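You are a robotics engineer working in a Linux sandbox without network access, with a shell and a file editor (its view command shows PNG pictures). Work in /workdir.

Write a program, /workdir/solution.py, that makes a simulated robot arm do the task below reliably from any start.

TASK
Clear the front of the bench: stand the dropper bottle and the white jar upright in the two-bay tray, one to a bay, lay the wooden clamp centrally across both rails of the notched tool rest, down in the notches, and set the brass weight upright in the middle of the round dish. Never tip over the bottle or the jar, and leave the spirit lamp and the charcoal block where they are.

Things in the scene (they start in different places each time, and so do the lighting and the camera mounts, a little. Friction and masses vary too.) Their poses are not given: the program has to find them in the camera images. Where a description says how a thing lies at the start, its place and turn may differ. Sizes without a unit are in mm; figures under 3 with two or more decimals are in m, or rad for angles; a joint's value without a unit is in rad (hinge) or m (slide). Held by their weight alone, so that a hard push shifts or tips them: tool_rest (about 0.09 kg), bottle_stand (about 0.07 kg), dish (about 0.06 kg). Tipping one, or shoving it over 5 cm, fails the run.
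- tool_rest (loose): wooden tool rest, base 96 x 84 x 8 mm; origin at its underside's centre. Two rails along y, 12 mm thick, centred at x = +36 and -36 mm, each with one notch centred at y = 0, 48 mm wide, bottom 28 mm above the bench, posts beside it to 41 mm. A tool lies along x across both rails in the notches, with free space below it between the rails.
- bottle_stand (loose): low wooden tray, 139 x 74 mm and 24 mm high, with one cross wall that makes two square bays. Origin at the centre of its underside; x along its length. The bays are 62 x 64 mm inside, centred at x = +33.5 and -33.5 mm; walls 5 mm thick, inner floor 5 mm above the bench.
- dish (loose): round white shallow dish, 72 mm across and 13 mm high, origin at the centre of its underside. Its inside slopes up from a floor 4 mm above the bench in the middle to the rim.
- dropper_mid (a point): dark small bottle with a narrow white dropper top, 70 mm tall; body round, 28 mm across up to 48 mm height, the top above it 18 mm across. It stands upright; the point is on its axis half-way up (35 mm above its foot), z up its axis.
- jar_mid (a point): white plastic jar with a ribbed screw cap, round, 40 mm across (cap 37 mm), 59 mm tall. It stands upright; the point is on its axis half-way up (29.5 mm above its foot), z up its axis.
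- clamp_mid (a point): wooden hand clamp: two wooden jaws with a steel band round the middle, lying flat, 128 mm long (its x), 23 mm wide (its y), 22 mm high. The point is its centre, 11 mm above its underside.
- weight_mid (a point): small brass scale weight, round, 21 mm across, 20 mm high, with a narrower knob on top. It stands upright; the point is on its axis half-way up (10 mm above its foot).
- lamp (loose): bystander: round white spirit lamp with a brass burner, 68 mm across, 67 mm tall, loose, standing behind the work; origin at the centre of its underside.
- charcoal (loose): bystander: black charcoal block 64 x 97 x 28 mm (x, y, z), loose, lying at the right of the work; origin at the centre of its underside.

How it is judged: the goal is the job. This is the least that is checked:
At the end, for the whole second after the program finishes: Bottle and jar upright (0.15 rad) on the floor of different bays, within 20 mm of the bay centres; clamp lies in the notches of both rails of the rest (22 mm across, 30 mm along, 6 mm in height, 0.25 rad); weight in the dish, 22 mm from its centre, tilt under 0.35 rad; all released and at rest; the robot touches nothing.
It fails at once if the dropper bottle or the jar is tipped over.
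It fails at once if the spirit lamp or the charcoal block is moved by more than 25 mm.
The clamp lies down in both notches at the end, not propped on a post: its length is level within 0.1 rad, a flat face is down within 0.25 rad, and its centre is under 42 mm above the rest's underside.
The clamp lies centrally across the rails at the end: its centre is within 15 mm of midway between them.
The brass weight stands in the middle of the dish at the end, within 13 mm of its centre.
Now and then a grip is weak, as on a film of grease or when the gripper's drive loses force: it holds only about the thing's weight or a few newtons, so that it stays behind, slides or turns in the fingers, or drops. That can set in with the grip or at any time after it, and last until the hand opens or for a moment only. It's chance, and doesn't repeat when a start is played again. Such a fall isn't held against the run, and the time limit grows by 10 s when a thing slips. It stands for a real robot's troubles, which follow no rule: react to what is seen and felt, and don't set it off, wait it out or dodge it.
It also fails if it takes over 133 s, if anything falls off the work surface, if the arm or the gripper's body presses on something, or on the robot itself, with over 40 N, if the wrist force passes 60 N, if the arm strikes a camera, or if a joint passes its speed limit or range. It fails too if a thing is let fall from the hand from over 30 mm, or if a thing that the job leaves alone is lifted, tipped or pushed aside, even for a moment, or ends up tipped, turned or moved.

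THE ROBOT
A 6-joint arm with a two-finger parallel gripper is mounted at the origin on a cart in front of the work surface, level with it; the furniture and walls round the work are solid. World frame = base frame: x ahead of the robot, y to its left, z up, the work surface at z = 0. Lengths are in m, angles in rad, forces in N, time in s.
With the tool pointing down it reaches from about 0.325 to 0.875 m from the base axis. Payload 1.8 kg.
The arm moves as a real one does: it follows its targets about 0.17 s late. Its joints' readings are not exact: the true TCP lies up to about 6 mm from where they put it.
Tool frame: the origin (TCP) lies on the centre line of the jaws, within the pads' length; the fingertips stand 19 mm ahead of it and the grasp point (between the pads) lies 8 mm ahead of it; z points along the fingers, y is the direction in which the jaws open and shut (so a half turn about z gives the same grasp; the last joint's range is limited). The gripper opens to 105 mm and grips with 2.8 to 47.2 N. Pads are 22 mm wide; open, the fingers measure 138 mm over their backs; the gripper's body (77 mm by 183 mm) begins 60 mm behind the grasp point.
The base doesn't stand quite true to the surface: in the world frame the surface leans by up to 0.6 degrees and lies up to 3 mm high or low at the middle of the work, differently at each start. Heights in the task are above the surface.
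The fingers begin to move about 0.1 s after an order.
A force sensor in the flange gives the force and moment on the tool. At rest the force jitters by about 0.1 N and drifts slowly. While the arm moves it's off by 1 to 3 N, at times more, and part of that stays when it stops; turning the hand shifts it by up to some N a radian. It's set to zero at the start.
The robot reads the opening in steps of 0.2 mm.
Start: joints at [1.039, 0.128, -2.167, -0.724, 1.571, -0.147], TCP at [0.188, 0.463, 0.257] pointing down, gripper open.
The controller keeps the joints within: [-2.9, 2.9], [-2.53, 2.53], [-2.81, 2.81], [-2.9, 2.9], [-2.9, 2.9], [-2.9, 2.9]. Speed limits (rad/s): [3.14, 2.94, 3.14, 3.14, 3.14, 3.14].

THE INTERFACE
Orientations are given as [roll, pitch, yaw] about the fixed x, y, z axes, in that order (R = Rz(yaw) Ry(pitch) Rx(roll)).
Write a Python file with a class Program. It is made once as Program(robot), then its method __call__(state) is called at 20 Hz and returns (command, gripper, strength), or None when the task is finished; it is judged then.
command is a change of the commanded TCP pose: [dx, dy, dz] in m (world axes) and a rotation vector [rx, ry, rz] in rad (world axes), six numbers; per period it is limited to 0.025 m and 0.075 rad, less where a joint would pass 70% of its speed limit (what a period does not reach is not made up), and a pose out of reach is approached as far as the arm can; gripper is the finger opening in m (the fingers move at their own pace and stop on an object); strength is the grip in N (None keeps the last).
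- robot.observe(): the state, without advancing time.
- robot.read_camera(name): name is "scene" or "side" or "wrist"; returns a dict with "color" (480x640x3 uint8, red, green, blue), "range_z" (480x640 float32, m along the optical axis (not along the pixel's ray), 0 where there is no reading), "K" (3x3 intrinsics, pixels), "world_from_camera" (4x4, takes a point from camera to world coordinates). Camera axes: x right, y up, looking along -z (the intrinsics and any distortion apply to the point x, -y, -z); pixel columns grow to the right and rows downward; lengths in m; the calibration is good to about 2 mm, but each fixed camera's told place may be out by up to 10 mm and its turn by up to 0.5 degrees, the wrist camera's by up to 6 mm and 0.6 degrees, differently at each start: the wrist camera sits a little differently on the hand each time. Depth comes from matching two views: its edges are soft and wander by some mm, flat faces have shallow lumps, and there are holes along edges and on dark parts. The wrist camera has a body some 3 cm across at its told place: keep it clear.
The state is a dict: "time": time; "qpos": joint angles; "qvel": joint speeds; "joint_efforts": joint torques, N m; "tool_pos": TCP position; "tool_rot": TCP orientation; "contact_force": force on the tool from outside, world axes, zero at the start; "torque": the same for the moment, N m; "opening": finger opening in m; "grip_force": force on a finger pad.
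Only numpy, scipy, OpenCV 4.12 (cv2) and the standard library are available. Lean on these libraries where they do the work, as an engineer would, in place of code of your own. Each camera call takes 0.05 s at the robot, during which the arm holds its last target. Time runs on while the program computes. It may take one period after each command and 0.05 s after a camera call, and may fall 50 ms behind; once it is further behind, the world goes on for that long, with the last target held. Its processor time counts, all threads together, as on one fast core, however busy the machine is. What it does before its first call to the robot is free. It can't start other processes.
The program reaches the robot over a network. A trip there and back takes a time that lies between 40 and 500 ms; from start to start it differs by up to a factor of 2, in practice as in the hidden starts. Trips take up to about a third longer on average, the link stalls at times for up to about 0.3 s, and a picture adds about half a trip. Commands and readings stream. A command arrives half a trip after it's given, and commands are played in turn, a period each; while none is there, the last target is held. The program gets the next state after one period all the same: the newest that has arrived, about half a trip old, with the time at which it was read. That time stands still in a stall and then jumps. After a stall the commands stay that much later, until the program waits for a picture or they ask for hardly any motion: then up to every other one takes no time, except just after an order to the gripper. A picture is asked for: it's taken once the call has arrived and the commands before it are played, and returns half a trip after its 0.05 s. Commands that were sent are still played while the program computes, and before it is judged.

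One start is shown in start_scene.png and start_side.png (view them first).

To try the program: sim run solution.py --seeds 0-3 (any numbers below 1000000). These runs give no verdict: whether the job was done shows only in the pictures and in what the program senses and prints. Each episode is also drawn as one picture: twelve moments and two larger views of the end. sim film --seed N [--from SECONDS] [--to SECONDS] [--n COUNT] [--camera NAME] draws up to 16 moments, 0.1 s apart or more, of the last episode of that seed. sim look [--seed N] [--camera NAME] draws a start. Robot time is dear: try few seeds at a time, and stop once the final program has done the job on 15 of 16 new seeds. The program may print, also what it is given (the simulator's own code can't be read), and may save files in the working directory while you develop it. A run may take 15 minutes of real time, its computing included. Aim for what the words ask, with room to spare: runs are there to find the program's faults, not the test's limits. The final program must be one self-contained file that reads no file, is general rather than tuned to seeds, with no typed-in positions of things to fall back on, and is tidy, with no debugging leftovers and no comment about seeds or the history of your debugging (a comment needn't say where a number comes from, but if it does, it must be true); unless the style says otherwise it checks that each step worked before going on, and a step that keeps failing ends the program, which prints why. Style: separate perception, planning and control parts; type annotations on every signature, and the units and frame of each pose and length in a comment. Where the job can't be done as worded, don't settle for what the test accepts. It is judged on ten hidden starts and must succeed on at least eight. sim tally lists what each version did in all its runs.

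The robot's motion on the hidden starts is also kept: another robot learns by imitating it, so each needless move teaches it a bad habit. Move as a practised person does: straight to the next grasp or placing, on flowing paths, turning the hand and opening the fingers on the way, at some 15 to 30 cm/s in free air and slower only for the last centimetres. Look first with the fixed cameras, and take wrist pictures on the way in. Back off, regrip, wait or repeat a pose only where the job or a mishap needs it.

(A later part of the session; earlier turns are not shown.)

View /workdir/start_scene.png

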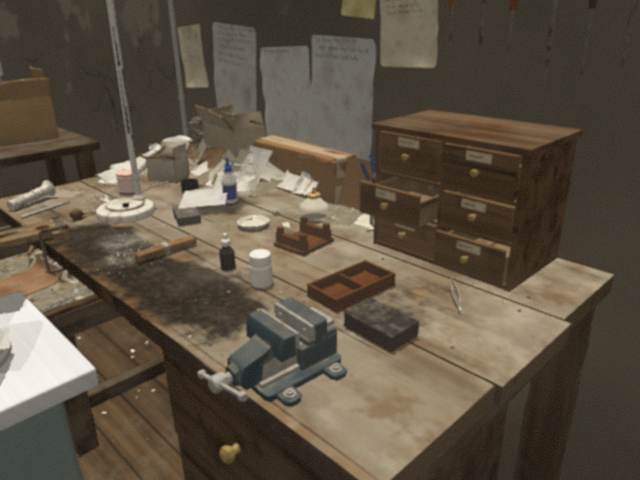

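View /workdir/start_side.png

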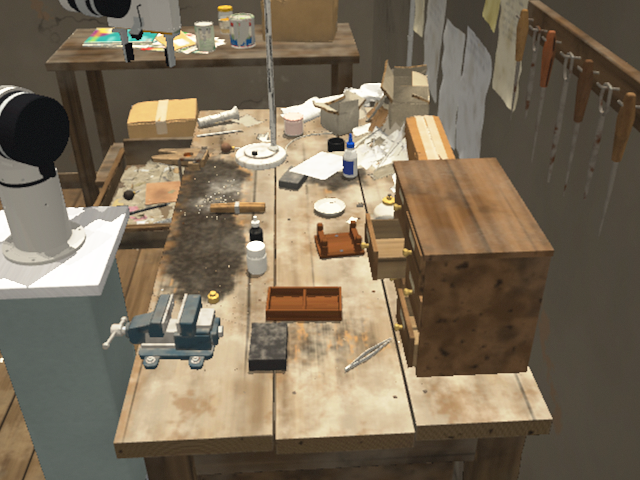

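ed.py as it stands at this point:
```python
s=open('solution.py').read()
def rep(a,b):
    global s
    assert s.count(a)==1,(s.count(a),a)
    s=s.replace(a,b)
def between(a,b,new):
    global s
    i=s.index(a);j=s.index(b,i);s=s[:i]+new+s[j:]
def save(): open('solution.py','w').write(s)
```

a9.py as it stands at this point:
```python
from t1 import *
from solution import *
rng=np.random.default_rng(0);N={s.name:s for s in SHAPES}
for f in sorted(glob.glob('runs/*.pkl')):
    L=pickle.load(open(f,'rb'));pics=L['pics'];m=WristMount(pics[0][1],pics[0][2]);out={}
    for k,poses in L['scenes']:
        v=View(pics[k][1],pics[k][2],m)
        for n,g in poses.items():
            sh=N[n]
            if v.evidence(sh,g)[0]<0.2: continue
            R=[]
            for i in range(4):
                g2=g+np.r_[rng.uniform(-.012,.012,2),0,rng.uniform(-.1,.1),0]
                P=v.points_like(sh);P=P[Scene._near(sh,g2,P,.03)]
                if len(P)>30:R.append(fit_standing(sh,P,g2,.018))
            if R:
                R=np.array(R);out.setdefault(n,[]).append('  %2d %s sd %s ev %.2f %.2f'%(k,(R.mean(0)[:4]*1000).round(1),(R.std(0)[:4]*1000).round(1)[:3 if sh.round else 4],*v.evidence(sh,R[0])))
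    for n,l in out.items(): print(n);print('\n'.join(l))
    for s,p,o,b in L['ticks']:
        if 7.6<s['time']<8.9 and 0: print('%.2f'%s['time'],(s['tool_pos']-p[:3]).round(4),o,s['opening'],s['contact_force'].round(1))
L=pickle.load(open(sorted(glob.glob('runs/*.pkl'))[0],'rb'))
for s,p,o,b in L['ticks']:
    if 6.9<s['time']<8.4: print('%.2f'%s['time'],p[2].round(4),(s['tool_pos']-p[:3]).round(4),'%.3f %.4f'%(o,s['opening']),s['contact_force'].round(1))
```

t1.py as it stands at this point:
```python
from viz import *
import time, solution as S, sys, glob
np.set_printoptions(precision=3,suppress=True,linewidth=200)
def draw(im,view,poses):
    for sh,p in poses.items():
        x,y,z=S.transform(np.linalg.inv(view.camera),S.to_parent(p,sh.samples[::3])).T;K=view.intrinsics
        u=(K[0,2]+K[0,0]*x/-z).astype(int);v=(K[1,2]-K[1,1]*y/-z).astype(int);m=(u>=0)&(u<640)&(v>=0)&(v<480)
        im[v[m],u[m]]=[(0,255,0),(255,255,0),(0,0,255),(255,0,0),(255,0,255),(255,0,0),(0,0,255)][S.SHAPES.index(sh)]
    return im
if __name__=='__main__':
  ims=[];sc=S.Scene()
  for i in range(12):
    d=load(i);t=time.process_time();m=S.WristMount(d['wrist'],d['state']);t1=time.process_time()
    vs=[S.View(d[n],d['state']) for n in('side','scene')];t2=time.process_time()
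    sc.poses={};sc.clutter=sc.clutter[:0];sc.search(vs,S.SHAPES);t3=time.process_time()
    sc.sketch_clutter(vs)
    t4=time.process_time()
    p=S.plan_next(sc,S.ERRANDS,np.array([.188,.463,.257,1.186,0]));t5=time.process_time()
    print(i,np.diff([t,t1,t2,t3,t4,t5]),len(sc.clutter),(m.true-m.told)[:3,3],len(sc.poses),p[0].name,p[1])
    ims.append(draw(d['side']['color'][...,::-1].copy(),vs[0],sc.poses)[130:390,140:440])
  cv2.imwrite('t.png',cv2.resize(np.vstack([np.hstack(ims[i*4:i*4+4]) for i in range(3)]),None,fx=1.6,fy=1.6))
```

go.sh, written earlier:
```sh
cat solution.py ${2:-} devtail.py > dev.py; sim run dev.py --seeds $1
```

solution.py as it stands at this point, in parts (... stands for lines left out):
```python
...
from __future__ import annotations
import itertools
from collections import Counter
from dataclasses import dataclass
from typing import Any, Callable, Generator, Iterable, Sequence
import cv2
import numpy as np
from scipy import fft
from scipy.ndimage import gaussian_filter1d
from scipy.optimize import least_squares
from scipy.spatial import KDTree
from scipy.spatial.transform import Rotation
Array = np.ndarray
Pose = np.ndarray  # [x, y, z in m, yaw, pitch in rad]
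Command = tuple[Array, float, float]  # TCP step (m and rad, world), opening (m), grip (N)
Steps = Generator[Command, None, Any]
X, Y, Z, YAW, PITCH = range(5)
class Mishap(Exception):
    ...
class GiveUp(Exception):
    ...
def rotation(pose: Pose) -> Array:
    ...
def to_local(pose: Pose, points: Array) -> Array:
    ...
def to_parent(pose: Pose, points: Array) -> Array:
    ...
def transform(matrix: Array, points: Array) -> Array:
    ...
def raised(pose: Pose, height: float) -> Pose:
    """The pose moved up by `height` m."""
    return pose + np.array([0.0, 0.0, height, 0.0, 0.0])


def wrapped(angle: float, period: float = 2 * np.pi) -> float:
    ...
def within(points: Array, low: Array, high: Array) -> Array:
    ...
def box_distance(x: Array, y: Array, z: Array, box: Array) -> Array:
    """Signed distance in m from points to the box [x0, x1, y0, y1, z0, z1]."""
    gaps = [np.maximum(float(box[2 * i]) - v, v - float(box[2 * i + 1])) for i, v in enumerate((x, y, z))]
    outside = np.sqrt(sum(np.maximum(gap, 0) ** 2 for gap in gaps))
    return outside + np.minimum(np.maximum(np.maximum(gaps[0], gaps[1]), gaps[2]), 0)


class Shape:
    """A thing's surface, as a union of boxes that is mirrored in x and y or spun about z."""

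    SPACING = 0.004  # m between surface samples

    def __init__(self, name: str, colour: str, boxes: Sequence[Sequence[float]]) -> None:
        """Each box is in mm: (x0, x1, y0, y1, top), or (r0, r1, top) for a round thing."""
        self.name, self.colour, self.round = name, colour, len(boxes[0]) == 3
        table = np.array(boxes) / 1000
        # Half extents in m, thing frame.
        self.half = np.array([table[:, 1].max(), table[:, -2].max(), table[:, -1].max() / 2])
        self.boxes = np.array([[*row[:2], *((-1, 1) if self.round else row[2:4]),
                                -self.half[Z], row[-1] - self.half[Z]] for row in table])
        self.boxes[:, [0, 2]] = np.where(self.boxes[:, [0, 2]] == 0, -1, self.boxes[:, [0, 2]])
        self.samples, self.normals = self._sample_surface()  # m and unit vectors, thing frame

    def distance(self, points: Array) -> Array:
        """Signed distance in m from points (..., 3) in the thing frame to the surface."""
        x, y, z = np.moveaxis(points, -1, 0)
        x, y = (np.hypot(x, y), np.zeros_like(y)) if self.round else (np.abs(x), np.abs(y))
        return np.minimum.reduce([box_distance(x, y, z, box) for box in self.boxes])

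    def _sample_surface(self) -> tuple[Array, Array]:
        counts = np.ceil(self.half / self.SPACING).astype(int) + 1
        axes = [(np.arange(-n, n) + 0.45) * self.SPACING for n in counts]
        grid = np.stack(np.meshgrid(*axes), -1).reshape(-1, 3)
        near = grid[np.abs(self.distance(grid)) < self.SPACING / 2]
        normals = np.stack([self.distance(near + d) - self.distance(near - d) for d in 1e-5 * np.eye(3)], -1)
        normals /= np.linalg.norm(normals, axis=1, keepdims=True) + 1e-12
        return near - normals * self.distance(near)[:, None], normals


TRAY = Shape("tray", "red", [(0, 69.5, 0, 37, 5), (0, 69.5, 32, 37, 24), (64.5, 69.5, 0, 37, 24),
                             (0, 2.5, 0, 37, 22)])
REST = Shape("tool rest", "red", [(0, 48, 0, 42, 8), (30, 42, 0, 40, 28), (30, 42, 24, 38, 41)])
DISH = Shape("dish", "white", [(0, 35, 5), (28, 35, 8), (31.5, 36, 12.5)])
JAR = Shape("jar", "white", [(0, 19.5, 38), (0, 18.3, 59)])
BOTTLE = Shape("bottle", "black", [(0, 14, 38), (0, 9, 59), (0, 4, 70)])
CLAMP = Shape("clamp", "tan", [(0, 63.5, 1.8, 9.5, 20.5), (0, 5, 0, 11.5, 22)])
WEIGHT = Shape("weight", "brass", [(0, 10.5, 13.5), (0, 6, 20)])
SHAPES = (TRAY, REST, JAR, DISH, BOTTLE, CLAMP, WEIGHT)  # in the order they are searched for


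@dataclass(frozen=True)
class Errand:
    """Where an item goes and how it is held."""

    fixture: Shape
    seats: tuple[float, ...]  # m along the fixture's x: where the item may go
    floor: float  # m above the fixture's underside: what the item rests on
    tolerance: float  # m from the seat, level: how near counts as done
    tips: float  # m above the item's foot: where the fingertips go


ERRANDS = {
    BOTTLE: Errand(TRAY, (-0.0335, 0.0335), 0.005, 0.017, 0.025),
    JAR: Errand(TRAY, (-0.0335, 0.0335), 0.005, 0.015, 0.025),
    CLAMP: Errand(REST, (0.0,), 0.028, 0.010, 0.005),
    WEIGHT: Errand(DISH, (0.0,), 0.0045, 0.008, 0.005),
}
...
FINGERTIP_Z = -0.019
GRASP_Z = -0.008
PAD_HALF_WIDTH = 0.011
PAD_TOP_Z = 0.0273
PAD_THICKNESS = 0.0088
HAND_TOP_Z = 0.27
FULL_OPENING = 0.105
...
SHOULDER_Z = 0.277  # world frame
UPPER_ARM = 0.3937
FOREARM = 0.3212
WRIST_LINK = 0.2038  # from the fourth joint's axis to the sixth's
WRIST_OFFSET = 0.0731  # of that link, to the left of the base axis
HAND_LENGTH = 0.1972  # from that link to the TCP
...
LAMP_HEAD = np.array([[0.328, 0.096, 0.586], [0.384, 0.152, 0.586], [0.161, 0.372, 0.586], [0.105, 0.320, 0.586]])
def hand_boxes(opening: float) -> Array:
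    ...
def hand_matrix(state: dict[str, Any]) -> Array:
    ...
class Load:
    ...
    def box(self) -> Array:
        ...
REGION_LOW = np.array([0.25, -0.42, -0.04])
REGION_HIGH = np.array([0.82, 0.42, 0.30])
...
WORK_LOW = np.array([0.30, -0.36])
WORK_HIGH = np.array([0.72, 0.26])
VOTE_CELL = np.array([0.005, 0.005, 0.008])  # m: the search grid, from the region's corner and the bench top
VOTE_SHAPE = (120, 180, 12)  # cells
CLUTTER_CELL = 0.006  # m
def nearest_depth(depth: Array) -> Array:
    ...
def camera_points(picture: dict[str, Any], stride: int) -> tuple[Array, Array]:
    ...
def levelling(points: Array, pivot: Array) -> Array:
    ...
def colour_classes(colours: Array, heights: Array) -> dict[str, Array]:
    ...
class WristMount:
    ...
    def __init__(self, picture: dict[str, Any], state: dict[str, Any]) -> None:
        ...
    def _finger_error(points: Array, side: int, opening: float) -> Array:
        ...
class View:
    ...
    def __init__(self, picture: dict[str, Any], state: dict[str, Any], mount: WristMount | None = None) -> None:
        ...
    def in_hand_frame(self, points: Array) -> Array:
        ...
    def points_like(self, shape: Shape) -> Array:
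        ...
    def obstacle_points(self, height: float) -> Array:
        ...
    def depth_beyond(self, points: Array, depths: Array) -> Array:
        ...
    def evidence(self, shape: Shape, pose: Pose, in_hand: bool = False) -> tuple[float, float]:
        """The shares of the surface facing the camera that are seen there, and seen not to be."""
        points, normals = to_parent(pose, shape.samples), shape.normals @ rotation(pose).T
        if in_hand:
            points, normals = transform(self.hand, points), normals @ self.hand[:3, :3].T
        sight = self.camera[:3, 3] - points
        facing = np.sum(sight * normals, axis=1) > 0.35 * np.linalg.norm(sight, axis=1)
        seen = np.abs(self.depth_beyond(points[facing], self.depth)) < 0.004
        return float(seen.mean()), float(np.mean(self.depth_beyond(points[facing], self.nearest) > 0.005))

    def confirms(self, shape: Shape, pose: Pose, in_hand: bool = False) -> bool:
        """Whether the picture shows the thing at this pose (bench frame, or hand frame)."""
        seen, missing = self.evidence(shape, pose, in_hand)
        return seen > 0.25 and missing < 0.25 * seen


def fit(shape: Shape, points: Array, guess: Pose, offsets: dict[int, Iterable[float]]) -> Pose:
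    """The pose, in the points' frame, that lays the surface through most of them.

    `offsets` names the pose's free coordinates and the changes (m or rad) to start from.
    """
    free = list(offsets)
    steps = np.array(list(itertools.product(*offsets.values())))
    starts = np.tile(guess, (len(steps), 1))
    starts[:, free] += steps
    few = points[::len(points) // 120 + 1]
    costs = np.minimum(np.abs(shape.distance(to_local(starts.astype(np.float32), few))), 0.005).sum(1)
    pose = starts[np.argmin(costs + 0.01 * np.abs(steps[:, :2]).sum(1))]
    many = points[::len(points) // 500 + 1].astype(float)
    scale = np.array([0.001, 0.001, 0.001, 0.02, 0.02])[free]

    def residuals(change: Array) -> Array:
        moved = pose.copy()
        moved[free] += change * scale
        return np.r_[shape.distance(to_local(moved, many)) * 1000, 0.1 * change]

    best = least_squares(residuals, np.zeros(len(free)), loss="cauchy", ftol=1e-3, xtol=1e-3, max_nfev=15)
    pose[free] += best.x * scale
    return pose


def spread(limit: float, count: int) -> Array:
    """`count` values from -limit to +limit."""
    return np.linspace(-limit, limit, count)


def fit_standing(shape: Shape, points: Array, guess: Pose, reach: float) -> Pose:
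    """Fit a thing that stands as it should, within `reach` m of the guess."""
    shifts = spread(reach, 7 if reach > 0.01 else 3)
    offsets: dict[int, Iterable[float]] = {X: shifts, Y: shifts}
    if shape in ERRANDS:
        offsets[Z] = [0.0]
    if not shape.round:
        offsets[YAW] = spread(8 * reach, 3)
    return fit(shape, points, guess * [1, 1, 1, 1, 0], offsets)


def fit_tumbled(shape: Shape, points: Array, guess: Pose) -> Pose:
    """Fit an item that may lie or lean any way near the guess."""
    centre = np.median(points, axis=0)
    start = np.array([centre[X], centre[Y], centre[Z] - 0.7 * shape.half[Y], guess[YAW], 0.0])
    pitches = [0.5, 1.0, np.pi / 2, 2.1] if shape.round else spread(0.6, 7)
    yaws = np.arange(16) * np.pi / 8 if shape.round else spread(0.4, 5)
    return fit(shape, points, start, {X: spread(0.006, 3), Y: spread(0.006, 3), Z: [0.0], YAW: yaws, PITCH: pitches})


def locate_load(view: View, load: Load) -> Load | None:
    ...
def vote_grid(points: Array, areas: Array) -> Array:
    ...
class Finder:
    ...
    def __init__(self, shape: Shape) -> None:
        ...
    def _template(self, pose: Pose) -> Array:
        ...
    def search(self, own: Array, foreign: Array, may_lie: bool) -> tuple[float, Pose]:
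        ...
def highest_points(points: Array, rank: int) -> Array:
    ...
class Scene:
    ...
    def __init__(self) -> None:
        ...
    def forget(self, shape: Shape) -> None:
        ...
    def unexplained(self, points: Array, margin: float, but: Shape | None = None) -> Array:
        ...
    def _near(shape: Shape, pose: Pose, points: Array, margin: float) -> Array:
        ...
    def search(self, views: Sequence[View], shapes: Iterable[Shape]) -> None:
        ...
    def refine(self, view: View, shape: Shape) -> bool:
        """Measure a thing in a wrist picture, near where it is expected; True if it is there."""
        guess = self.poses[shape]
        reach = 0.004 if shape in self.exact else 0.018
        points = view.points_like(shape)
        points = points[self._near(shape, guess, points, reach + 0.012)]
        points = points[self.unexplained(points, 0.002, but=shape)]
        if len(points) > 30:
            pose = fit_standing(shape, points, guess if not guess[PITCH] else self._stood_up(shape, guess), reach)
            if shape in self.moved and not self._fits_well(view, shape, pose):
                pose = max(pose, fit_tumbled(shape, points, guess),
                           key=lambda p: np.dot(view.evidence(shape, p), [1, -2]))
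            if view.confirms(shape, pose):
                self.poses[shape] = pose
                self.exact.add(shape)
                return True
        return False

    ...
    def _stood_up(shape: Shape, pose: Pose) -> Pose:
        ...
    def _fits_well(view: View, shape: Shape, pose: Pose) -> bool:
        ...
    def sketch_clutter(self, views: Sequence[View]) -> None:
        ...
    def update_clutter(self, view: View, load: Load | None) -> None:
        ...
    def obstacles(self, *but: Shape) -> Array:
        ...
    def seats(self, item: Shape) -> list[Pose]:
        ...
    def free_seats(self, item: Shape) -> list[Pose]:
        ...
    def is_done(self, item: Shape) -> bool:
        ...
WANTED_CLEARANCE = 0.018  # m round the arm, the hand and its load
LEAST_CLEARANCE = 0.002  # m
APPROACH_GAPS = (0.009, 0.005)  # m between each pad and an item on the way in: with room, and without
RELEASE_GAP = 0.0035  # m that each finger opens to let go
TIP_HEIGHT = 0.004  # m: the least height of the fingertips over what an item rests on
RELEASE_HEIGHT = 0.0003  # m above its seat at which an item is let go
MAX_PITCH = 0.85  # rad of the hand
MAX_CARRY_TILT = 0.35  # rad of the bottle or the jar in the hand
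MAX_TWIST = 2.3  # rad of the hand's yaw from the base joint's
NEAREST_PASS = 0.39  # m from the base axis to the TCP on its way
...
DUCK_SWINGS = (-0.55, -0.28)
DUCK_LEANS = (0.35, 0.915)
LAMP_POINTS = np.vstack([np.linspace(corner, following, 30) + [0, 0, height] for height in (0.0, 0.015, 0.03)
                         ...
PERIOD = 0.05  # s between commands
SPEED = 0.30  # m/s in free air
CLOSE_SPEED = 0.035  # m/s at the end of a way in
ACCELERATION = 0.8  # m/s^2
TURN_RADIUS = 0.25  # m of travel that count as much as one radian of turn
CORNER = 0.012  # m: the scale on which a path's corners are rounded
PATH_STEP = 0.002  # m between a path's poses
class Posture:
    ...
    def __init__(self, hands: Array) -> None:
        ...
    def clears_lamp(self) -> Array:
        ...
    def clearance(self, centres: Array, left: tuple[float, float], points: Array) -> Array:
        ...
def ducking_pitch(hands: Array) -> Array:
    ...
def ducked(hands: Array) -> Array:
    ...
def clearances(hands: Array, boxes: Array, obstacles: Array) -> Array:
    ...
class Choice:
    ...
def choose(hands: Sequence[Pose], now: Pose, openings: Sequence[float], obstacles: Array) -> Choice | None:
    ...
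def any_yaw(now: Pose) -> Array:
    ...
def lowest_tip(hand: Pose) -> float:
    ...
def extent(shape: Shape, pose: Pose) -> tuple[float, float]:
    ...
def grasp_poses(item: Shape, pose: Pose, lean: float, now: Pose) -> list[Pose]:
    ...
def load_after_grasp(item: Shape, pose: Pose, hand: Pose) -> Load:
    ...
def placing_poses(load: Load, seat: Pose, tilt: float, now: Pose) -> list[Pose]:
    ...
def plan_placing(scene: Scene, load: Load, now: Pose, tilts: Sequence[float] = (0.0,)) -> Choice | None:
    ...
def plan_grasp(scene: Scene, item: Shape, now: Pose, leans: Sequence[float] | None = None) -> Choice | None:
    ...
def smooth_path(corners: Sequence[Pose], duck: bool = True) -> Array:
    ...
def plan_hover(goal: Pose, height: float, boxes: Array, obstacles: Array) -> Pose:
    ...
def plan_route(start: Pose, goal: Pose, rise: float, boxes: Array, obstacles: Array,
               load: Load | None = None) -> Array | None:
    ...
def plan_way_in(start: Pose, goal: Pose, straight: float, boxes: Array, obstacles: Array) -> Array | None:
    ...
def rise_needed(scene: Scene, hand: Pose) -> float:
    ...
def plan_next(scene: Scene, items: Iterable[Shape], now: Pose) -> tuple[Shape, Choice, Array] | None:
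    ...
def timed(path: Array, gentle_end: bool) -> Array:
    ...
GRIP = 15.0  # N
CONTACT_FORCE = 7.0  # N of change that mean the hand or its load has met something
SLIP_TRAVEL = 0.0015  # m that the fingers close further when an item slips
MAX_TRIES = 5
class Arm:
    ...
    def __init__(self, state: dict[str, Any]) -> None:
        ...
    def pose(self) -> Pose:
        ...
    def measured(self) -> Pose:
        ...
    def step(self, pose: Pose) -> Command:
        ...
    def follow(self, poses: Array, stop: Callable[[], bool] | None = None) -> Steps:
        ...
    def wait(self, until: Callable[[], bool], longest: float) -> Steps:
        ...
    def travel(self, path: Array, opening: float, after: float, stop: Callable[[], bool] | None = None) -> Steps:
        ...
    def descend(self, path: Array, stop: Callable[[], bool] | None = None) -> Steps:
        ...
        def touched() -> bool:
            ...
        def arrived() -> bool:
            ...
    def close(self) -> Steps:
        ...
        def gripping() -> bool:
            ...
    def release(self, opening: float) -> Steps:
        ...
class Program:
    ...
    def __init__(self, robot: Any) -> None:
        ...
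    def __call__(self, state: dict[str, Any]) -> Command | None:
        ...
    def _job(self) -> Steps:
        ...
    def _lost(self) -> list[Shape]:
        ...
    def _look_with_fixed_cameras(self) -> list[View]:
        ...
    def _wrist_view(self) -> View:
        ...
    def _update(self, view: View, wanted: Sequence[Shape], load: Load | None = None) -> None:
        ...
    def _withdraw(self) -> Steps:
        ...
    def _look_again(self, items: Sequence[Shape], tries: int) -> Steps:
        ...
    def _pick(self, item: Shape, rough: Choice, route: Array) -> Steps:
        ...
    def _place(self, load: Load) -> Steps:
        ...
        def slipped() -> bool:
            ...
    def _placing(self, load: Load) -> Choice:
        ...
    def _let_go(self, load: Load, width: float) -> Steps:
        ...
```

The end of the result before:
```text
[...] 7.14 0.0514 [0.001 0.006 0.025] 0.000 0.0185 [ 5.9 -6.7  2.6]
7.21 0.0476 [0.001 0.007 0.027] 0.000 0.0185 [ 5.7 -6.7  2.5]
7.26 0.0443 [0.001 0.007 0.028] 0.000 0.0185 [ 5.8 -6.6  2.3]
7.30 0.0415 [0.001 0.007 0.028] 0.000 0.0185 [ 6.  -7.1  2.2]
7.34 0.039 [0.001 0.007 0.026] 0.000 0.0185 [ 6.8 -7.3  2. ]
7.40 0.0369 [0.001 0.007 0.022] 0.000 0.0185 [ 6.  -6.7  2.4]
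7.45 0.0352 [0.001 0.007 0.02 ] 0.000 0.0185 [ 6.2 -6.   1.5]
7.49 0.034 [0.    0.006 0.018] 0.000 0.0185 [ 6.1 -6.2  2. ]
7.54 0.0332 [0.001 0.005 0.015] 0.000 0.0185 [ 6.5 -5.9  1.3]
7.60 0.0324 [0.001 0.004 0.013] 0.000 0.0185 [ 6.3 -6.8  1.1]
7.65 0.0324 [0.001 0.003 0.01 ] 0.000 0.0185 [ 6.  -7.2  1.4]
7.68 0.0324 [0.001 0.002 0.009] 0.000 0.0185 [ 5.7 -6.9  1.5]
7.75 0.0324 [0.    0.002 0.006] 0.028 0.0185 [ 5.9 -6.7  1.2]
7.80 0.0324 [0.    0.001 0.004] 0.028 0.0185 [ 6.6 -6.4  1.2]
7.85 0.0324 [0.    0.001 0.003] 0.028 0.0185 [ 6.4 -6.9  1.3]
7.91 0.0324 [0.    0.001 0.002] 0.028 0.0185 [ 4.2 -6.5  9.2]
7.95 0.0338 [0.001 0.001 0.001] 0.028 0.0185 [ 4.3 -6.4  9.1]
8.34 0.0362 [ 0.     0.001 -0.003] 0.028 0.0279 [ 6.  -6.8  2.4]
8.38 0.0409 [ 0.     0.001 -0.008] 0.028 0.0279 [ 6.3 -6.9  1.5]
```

```bash
cd /workdir; cat > p11.py <<'E'
from ed import *
rep("WEIGHT: Errand(DISH, (0.0,), 0.0045, 0.008, 0.005)","WEIGHT: Errand(DISH, (0.0,), 0.007, 0.008, 0.0062)")
between("    best = least_squares","    return pose",'''    change = np.zeros(len(free))
    for softness in (3.0, 1.0):  # mm from the surface beyond which a point counts for little
        change = least_squares(residuals, change, loss="cauchy", f_scale=softness, x_scale=softness,
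                               ftol=1e-3, xtol=1e-3, max_nfev=12).x
    pose[free] += change * scale
''')
rep("spread(8 * reach, 3)","spread(9 * reach, 5 if reach > 0.01 else 3)")
between("        seen = np.abs(self.depth_beyond","    def confirms",'''        seen = np.abs(self.depth_beyond(points[facing], self.depth)) < 0.004
        missing = self.depth_beyond((points - 0.0015 * normals)[facing], self.nearest) > 0.004
        return float(seen.mean()), float(missing.mean())

''')
rep("> 0.35 * np.linalg.norm(sight","> 0.45 * np.linalg.norm(sight")
save()
E
python3 p11.py; time python3 a9.py | awk '/^[a-z]/{n=$1;print} /sd/{if(n=="clamp"||n=="tray"||n=="tool")print}'
```

```text
dish
clamp
   3 [ 457.2   35.5   10.6 2975.2] sd [0.2 0.  0.  0.3] ev 0.75 0.02
   6 [ 457.8   35.1   10.3 2969.8] sd [0. 0. 0. 0.] ev 0.78 0.00
  10 [ 456.5   35.3   10.5 2972.6] sd [0.4 0.1 0.  0.4] ev 0.76 0.02
  14 [ 457.5   35.1   10.5 2967.8] sd [0.  0.  0.  0.6] ev 0.76 0.01
  17 [ 457.5   35.3   10.3 2971.3] sd [0.2 0.  0.  0.3] ev 0.78 0.01
  20 [ 457.7   34.9   10.5 2977.5] sd [0.7 0.1 0.  0.7] ev 0.74 0.03
weight
tool rest
   4 [ 595.  -201.6   20.5 2977.4] sd [0. 0. 0. 0.] ev 0.58 0.00
   5 [ 595.5 -198.    20.5 2977.2] sd [1.  5.7 0.  2.3] ev 0.35 0.00
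   7 [ 595.1 -200.5   20.5 2974.7] sd [0.  0.  0.  0.1] ev 0.24 0.00
  11 [ 595.  -199.5   20.5 2978.7] sd [0. 0. 0. 0.] ev 0.69 0.01
tray
   6 [564.5 123.4  12.   92.3] sd [0. 0. 0. 0.] ev 0.72 0.00
   8 [564.7 122.3  12.   95.6] sd [0.  0.  0.  0.7] ev 0.42 0.00
   9 [564.8 122.8  12.   85.8] sd [0.  0.  0.  0.4] ev 0.35 0.00
  10 [564.7 121.7  12.  106.4] sd [ 0.2  2.   0.  19.9] ev 0.70 0.00
  12 [564.9 123.2  12.   87.4] sd [0.  0.  0.  0.5] ev 0.44 0.00
  13 [564.8 123.1  12.   93.7] sd [0.  0.1 0.  0.9] ev 0.51 0.00
  14 [563.5 123.4  12.   93.3] sd [2.  0.2 0.  1. ] ev 0.49 0.00
  17 [564.5 123.5  12.   89.8] sd [0.1 0.  0.  0. ] ev 0.42 0.00
  20 [564.9 122.8  12.   76.8] sd [ 0.2  1.1  0.  21.5] ev 0.44 0.00
jar
bottle
dish
bottle
clamp
   3 [ 455.9 -163.4   10.6  375. ] sd [3.  1.1 0.  0.6] ev 0.36 0.00
   6 [ 455.  -164.9   10.6  389.5] sd [0.  0.  0.  0.1] ev 0.56 0.00
   9 [ 455.2 -163.1   10.6  362.1] sd [0.1 0.1 0.  1.3] ev 0.50 0.00
  10 [ 453.8 -165.2   10.4  389. ] sd [ 1.3  1.8  0.  43.2] ev 0.35 0.00
  12 [ 453.7 -163.6   10.4  368.5] sd [0. 0. 0. 0.] ev 0.75 0.06
  15 [ 454.3 -163.3   10.3  375.7] sd [0.  0.1 0.  0.4] ev 0.78 0.01
  18 [ 453.8 -163.4   10.4  375.7] sd [0.1 0.1 0.  0.8] ev 0.74 0.02
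  21 [ 453.8 -163.7   10.5  377.7] sd [0.2 0.1 0.  0.1] ev 0.77 0.01
  24 [ 453.9 -163.8   10.4  381.6] sd [1.  0.4 0.  0.4] ev 0.75 0.02
weight
tray
   4 [ 558.1 -247.7   12.   -29.7] sd [2.4 0.1 0.  0.2] ev 0.11 0.04
   7 [ 556.9 -251.7   12.   -25.4] sd [2.  0.1 0.  2.2] ev 0.44 0.00
   8 [ 554.8 -251.6   12.   -27.6] sd [0.  0.1 0.  1.5] ev 0.33 0.00
   9 [ 556.8 -251.5   12.   -37.7] sd [ 0.1  0.9  0.  22. ] ev 0.54 0.00
  10 [ 556.1 -252.5   12.   -23. ] sd [0.1 2.  0.  1.9] ev 0.65 0.00
  11 [ 555.2 -251.    12.   -29.9] sd [0.  0.  0.  0.9] ev 0.42 0.00
  12 [ 556.4 -250.    12.   -23.3] sd [0.1 2.  0.  3. ] ev 0.54 0.00
  15 [ 555.1 -250.9   12.   -23.5] sd [1.9 0.  0.  1. ] ev 0.53 0.00
  18 [ 556.4 -248.3   12.     3.2] sd [ 0.1  1.7  0.  23.5] ev 0.54 0.00
  21 [ 556.4 -251.1   12.   -25.2] sd [0.  0.  0.  0.1] ev 0.54 0.00
  24 [ 556.4 -250.3   12.   -11.1] sd [ 0.1  1.2  0.  20.7] ev 0.43 0.02
tool rest
   4 [627.8 107.3  20.5 170.2] sd [0.  0.  0.  0.1] ev 0.28 0.00
   6 [629.5 108.1  20.5 175.2] sd [0. 0. 0. 0.] ev 0.77 0.00
jar

real	0m3.651s
user	0m6.542s
sys	0m0.126s
```

```bash
cd /workdir; cat > p12.py <<'E'
from ed import *
between("    change = np.zeros(len(free))","    return pose",'''    best = least_squares(residuals, np.zeros(len(free)), loss="cauchy", f_scale=1.2, x_scale=2.0,
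                         ftol=1e-3, xtol=1e-3, max_nfev=15)
    pose[free] += best.x * scale
''')
between("def fit_standing","def fit_tumbled",'''def fit_standing(shape: Shape, points: Array, guess: Pose, rough: bool) -> Pose:
    """Fit a thing that stands as it should, near a guess that is good to some mm, or some cm if `rough`."""
    pose = guess * [1, 1, 1, 1, 0]
    # The narrow pass also gets a fit off the wrong face of a thin wall.
    for reach, count, turn in [(0.018, 7, 0.15), (0.0045, 5, 0.045)][0 if rough else 1:]:
        offsets: dict[int, Iterable[float]] = {X: spread(reach, count), Y: spread(reach, count)}
        if shape in ERRANDS:
            offsets[Z] = [0.0]
        if not shape.round:
            offsets[YAW] = spread(turn, 5)
        pose = fit(shape, points, pose, offsets)
    return pose


''')
rep("        reach = 0.004 if shape in self.exact else 0.018\n","        rough = shape not in self.exact\n")
rep("points, reach + 0.012)]","points, 0.03 if rough else 0.016)]")
rep("self._stood_up(shape, guess), reach)","self._stood_up(shape, guess), rough)")
save()
E
python3 p12.py; sed -i 's/P,g2,.018/P,g2,True/' a9.py; python3 a9.py | awk '/^[a-z]/{n=$1} /sd/{if(n=="clamp"||n=="tray"||n=="tool")print n,$0}' | grep -v "sd \[0\.[0-9]* *0\.[0-9]* *0\.[0-9]* *[01]\.[0-9]* *\]"; mkdir -p old; mv runs/* old/; bash go.sh 0-3
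```

```text
clamp    3 [ 457.6 -162.8   10.6  375. ] sd [3.4 1.3 0.  0.2] ev 0.36 0.00
seed 0: ran (29.83 s, 0.4 s of it while the program computed)
  peaks (forces smoothed over 0.04 s; joint_speed as a share of its limit): {'wrist_N': 4.36, 'joint_speed': 0.57}
  printed:
    28.4 s: all four things were seen in their places.
    /workdir/runs/r15247584.pkl
    bottle [0.8 0.5 0.3]; jar [0.3 0.1 1.1]; clamp [-0.5  0.2 -1.5]; weight [0.1 0.8 0.2]; 
seed 1: ran (31.12 s, 0.33 s of it while the program computed)
  peaks (forces smoothed over 0.04 s; joint_speed as a share of its limit): {'wrist_N': 4.21, 'joint_speed': 0.57}
  printed:
    29.6 s: all four things were seen in their places.
    /workdir/runs/r15239319.pkl
    bottle [-0.3 -0.9  0.6]; jar [0.8 0.2 0.8]; clamp [-1.4  0.2 -1.2]; weight [0.2 0.2 0.3]; 
seed 2: ran (27.56 s, 0.44 s of it while the program computed)
  peaks (forces smoothed over 0.04 s; joint_speed as a share of its limit): {'wrist_N': 4.42, 'joint_speed': 0.6}
  printed:
    21.6 s, finding a way to move the clamp: there is no room for the hand.
    23.3 s, finding a way to move the clamp: there is no room for the hand.
    24.6 s, finding a way to move the clamp: there is no room for the hand.
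    25.8 s, finding a way to move the clamp: there is no room for the hand.
    26.1 s, finding a way to move the clamp: there is no room for the hand.
    Stopping, the job is not done: finding a way to move the clamp failed 5 times, last because there is no room for the hand.
    /workdir/runs/r15239044.pkl
    bottle [0.6 0.6 0.5]; jar [0.1 0.4 1.5]; clamp [-133.6 -140.1  -28.9]; weight [0.4 0.3 0.4]; 
seed 3: ran (28.16 s, 0.41 s of it while the program computed)
  peaks (forces smoothed over 0.04 s; joint_speed as a share of its limit): {'wrist_N': 5.2, 'joint_speed': 0.46}
  printed:
    26.7 s: all four things were seen in their places.
    /workdir/runs/r15219843.pkl
    bottle [1.7 2.7 0.5]; jar [0.5 0.6 1. ]; clamp [ 0.3  1.2 -1.3]; weight [0.6 0.2 0.2]; 
seed 0 drawn, picture: /workdir/pics/film_27_0.png
seed 1 drawn, picture: /workdir/pics/film_27_1.png
seed 2 drawn, picture: /workdir/pics/film_27_2.png
seed 3 drawn, picture: /workdir/pics/film_27_3.png
4 run
```

View /workdir/pics/film_27_0.png

```bash
cd /workdir; cat runs/r15239044.txt; cat > a10.py <<'E'
from t1 import *
from solution import *
def top(P):
    im=np.zeros((570,840,3),np.uint8);P=P[np.argsort(P[:,2])];col=cv2.applyColorMap((P[:,2]/0.15*255).clip(0,255).astype(np.uint8)[:,None],cv2.COLORMAP_TURBO)[:,0]
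    for p,c in zip(P,col): cv2.circle(im,(int((0.42-p[1])*1000),int((0.82-p[0])*1000)),2,c.tolist(),-1)
    return im
L=pickle.load(open('runs/r15239044.pkl','rb'));pics=L['pics'];N={s.name:s for s in SHAPES}
m=WristMount(pics[0][1],pics[0][2]);sc=Scene();vs=[View(c,s) for n,c,s in pics[1:3]];sc.search(vs,SHAPES);sc.sketch_clutter(vs);a=top(sc.obstacles())
sc.poses={N[k]:v for k,v in L['final'].items()};sc.exact=set(sc.poses)
for k,_ in L['scenes']: v=View(pics[k][1],pics[k][2],m);sc.update_clutter(v,None)
b=top(sc.obstacles());it=CLAMP;now=np.zeros(5)
for lean in (0.3,0.15,0,-.12,-.22,-.32,-.42):
    for h in grasp_poses(it,sc.poses[it],lean,now):
        if abs(h[3])<1.5:
            q=[x for x in placing_poses(load_after_grasp(it,sc.poses[it],h),sc.seats(it)[0],0,h) if abs(x[3])<1.5][0]
            for x,ob in((h,sc.obstacles(it)),(q,sc.obstacles(it,REST))): print(lean,x,Posture(x).possible,'%.2f'%Posture(raised(x,.015)).lean_lacking,clearances(x[None],hand_boxes(.033),ob))
k=[k for k,_ in L['scenes']]
cv2.imwrite('t.png',np.vstack([np.hstack([a,b]),cv2.resize(np.hstack([pics[k[0]][1]['color'],pics[k[-3]][1]['color']])[...,::-1],(1680,630))]))
E
python3 a10.py
```

View /workdir/t.png

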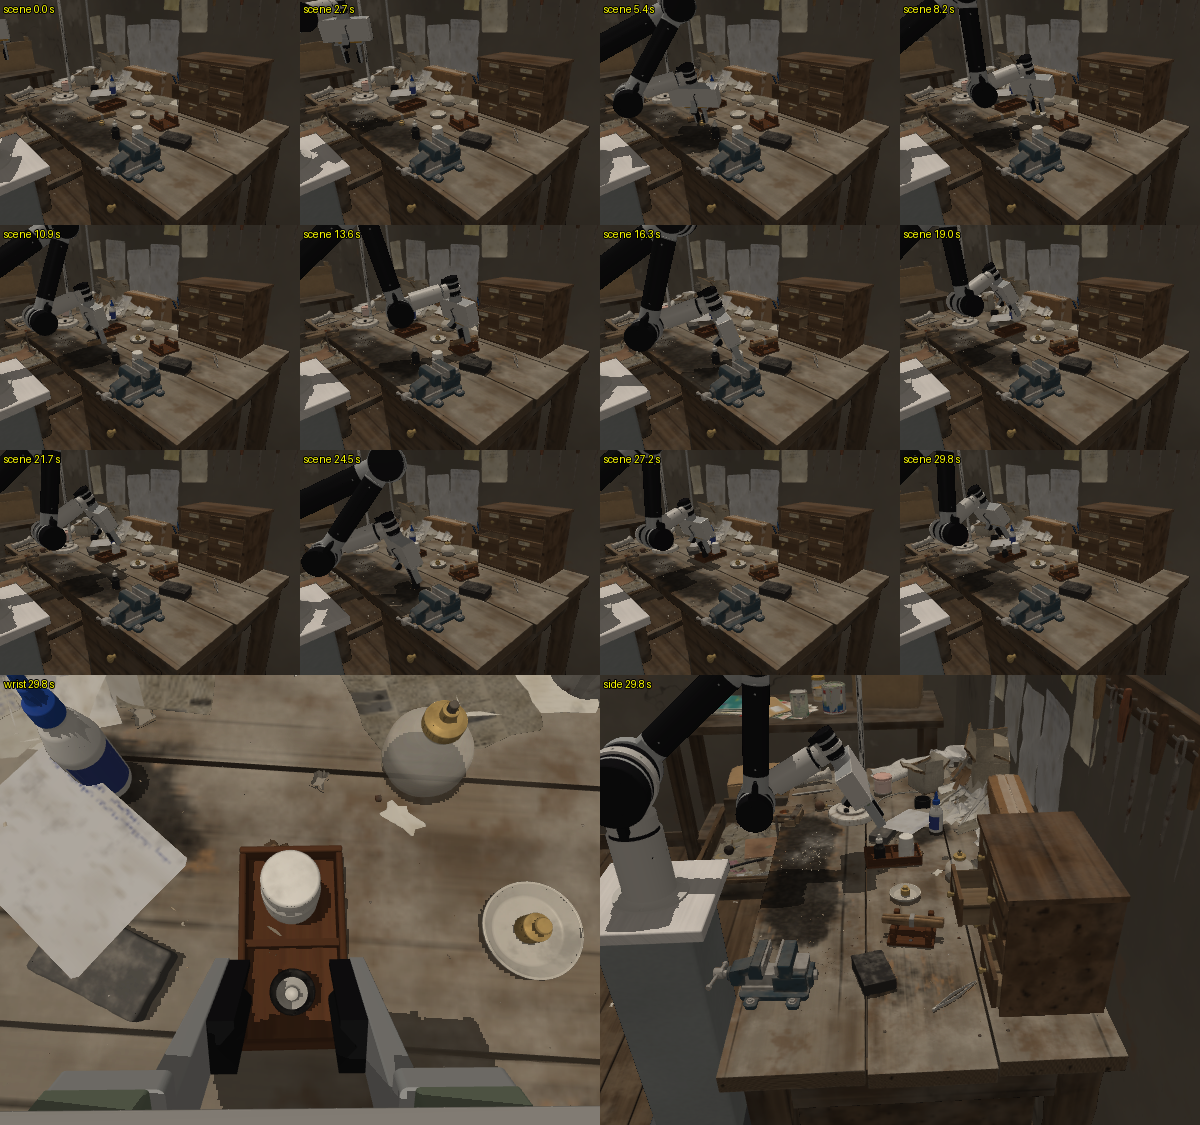

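```text
   cpu 0.194
3.95 pic 3 [ 0.4509 -0.1532  0.0803  0.4006 -0.22  ] bench -0.0032 open 0.0390 grip 0.0 [-0.8 -1.2  0.4]
   refine weight True [ 0.452  -0.169   0.0099  0.      0.    ] d= [ -0.5 -16.5  -0.1] ev 0.44 0.00
   refine tool rest True [ 0.5347 -0.1023  0.0205  2.9972  0.    ] d= [-2.8 -9.8  0. ] ev 0.77 0.01
   refine clamp True [ 0.4098 -0.2455  0.01    2.7602  0.    ] d= [  7.3 -18.   -1. ] ev 0.28 0.05
   cpu 0.057
6.67 pic 4 [ 0.5964 -0.2029  0.0779  0.4006 -0.2225] bench -0.0052 open 0.0183 grip 15.0 [-1.5 -1.8 -1.1]
   load weight [-0.003   0.     -0.0183  0.      0.2225] (array([-0.0031,  0.    , -0.018 ,  0.    ,  0.2225]), '0.81 0.00')
   refine dish True [ 0.5894 -0.2197  0.0063  0.      0.    ] d= [ -8.1 -17.2   0. ] ev 0.56 0.00
7.97 pic 5 [ 0.5885 -0.2201  0.0357  0.4006 -0.2225] bench -0.0054 open 0.0277 grip 0.0 [-1.3 -1.2  0.2]
   refine weight True [ 0.5898 -0.2194  0.0174  0.4006  0.    ] d= [0.4 0.3 0.1] ev 0.75 0.00
   cpu 0.053
9.62 pic 6 [ 0.4508 -0.0127  0.1099  0.1388 -0.3852] bench -0.0024 open 0.0460 grip 0.0 [-2.2 -1.  -0.6]
   refine bottle True [ 0.4531 -0.0247  0.0349  0.      0.    ] d= [  0.6 -12.2  -0.1] ev 0.61 0.00
   refine jar True [0.4422 0.0921 0.0301 0.     0.    ] d= [ -0.3 -10.4   0.6] ev 0.83 0.00
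12.88 pic 7 [ 0.6693  0.0233  0.0947 -0.123  -0.3424] bench -0.0039 open 0.0271 grip 15.0 [-2.  -0.6 -0.4]
   load bottle [-0.0012  0.     -0.012   0.      0.2223] (array([-0.0014,  0.    , -0.0121,  0.    ,  0.2223]), '0.61 0.00')
   refine tray True [0.636  0.0177 0.012  2.9762 0.    ] d= [-1.5 -9.8  0. ] ev 0.45 0.00
14.28 pic 8 [ 0.6677  0.0123  0.0524 -0.123  -0.2223] bench -0.0039 open 0.0348 grip 0.0 [-2.1 -1.1 -0.2]
   refine bottle True [ 0.6697  0.0124  0.0405 -0.123   0.    ] d= [0.6 0.2 0.2] ev 0.52 0.00
   cpu 0.088
16.23 pic 9 [ 0.4397  0.0925  0.1009 -0.123  -0.345 ] bench -0.0017 open 0.0571 grip 0.0 [-2.5 -1.5  0.1]
   refine jar True [0.4419 0.0918 0.0301 0.     0.    ] d= [-0.3 -0.4 -0. ] ev 0.80 0.00
19.19 pic 10 [ 0.6003  0.0235  0.0957 -0.123  -0.3984] bench -0.0035 open 0.0392 grip 15.0 [-2.4 -0.9 -0.8]
   load jar [-0.0031  0.     -0.018   0.      0.322 ] (array([-0.0036,  0.    , -0.0175,  0.    ,  0.322 ]), '0.74 0.00')
   refine tray True [0.6361 0.0174 0.012  2.9727 0.    ] d= [ 0.1 -0.3  0. ] ev 0.51 0.00
20.49 pic 11 [ 0.6009  0.0232  0.0526 -0.123  -0.322 ] bench -0.0036 open 0.0460 grip 0.0 [-2.4 -1.  -0.2]
   refine jar True [ 0.6031  0.0234  0.036  -0.123   0.    ] d= [0.1 0.4 1.2] ev 0.77 0.01
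21.57 pic 12 [ 0.6009  0.0232  0.1601  0.     -0.6435] bench -0.0037 open 0.1049 grip 0.0 [-3.1 -1.6 -0.4]
   refine clamp False [ 0.4098 -0.2455  0.01    2.7602  0.    ] d= [0. 0. 0.] ev 0.00 0.00
23.27 pic 13 [ 0.51   -0.19    0.1609  0.     -0.047 ] bench -0.0046 open 0.1049 grip 0.0 [-1.4 -1.3  0. ]
   refine clamp True [ 0.401  -0.2424  0.0101  2.7565  0.    ] d= [-8.8  3.1  0.1] ev 0.84 0.00
   cpu 0.045
24.57 pic 14 [ 0.51   -0.05    0.1588  0.     -0.5699] bench -0.0034 open 0.1049 grip 0.0 [-1.9 -1.6 -0.1]
   refine clamp False [ 0.401  -0.2424  0.0101  2.7565  0.    ] d= [0. 0. 0.] ev 0.00 0.00
25.81 pic 15 [ 0.51    0.09    0.159   0.     -0.6077] bench -0.0024 open 0.1049 grip 0.0 [-2.3 -0.7 -0.2]
   refine clamp False [ 0.401  -0.2424  0.0101  2.7565  0.    ] d= [0. 0. 0.] ev 0.00 0.00
   cpu 0.040
26.14 pic 16 [ 0.51    0.09    0.16    0.     -0.6077] bench -0.0024 open 0.1049 grip 0.0 [-2.5 -1.4 -0.1]
   refine clamp False [ 0.401  -0.2424  0.0101  2.7565  0.    ] d= [0. 0. 0.] ev 0.00 0.00
0.3 [ 0.403 -0.243  0.026 -0.385  0.3  ] True -0.29 [[0.034 0.016 0.017 0.009 0.036 0.036 0.036 0.036]]
0.3 [ 0.537 -0.103  0.055 -0.144  0.3  ] True 0.21 [[0.036 0.036 0.036 0.036 0.024 0.036 0.036 0.036]]
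0.15 [ 0.402 -0.243  0.025 -0.385  0.15 ] True -0.33 [[0.033 0.016 0.014 0.006 0.036 0.036 0.036 0.036]]
0.15 [ 0.536 -0.102  0.054 -0.144  0.15 ] True 0.19 [[0.036 0.036 0.036 0.036 0.036 0.036 0.036 0.036]]
0 [ 0.401 -0.242  0.023 -0.385  0.   ] True -0.43 [[0.033 0.016 0.013 0.003 0.036 0.036 0.036 0.036]]
0 [ 0.535 -0.102  0.052 -0.144  0.   ] True 0.11 [[0.036 0.036 0.036 0.036 0.036 0.036 0.036 0.036]]
-0.12 [ 0.4   -0.242  0.024 -0.385 -0.12 ] True -0.54 [[0.033 0.016 0.013 0.003 0.036 0.036 0.036 0.036]]
-0.12 [ 0.534 -0.102  0.053 -0.144 -0.12 ] True 0.03 [[0.036 0.036 0.036 0.036 0.036 0.036 0.036 0.036]]
-0.22 [ 0.399 -0.242  0.025 -0.385 -0.22 ] True -0.64 [[0.032 0.016 0.013 0.002 0.036 0.036 0.036 0.036]]
-0.22 [ 0.533 -0.102  0.054 -0.144 -0.22 ] True -0.05 [[0.036 0.036 0.036 0.036 0.036 0.036 0.036 0.036]]
-0.32 [ 0.399 -0.241  0.026 -0.385 -0.32 ] True -0.76 [[ 0.032  0.016  0.013 -0.003  0.036  0.036  0.036  0.036]]
-0.32 [ 0.532 -0.102  0.055 -0.144 -0.32 ] True -0.15 [[0.036 0.036 0.036 0.036 0.036 0.036 0.036 0.036]]
-0.42 [ 0.398 -0.241  0.026 -0.385 -0.42 ] True -0.88 [[ 0.031  0.016  0.013 -0.005  0.036  0.036  0.036  0.036]]
-0.42 [ 0.531 -0.102  0.055 -0.144 -0.42 ] True -0.27 [[0.036 0.036 0.036 0.036 0.036 0.036 0.036 0.036]]
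```

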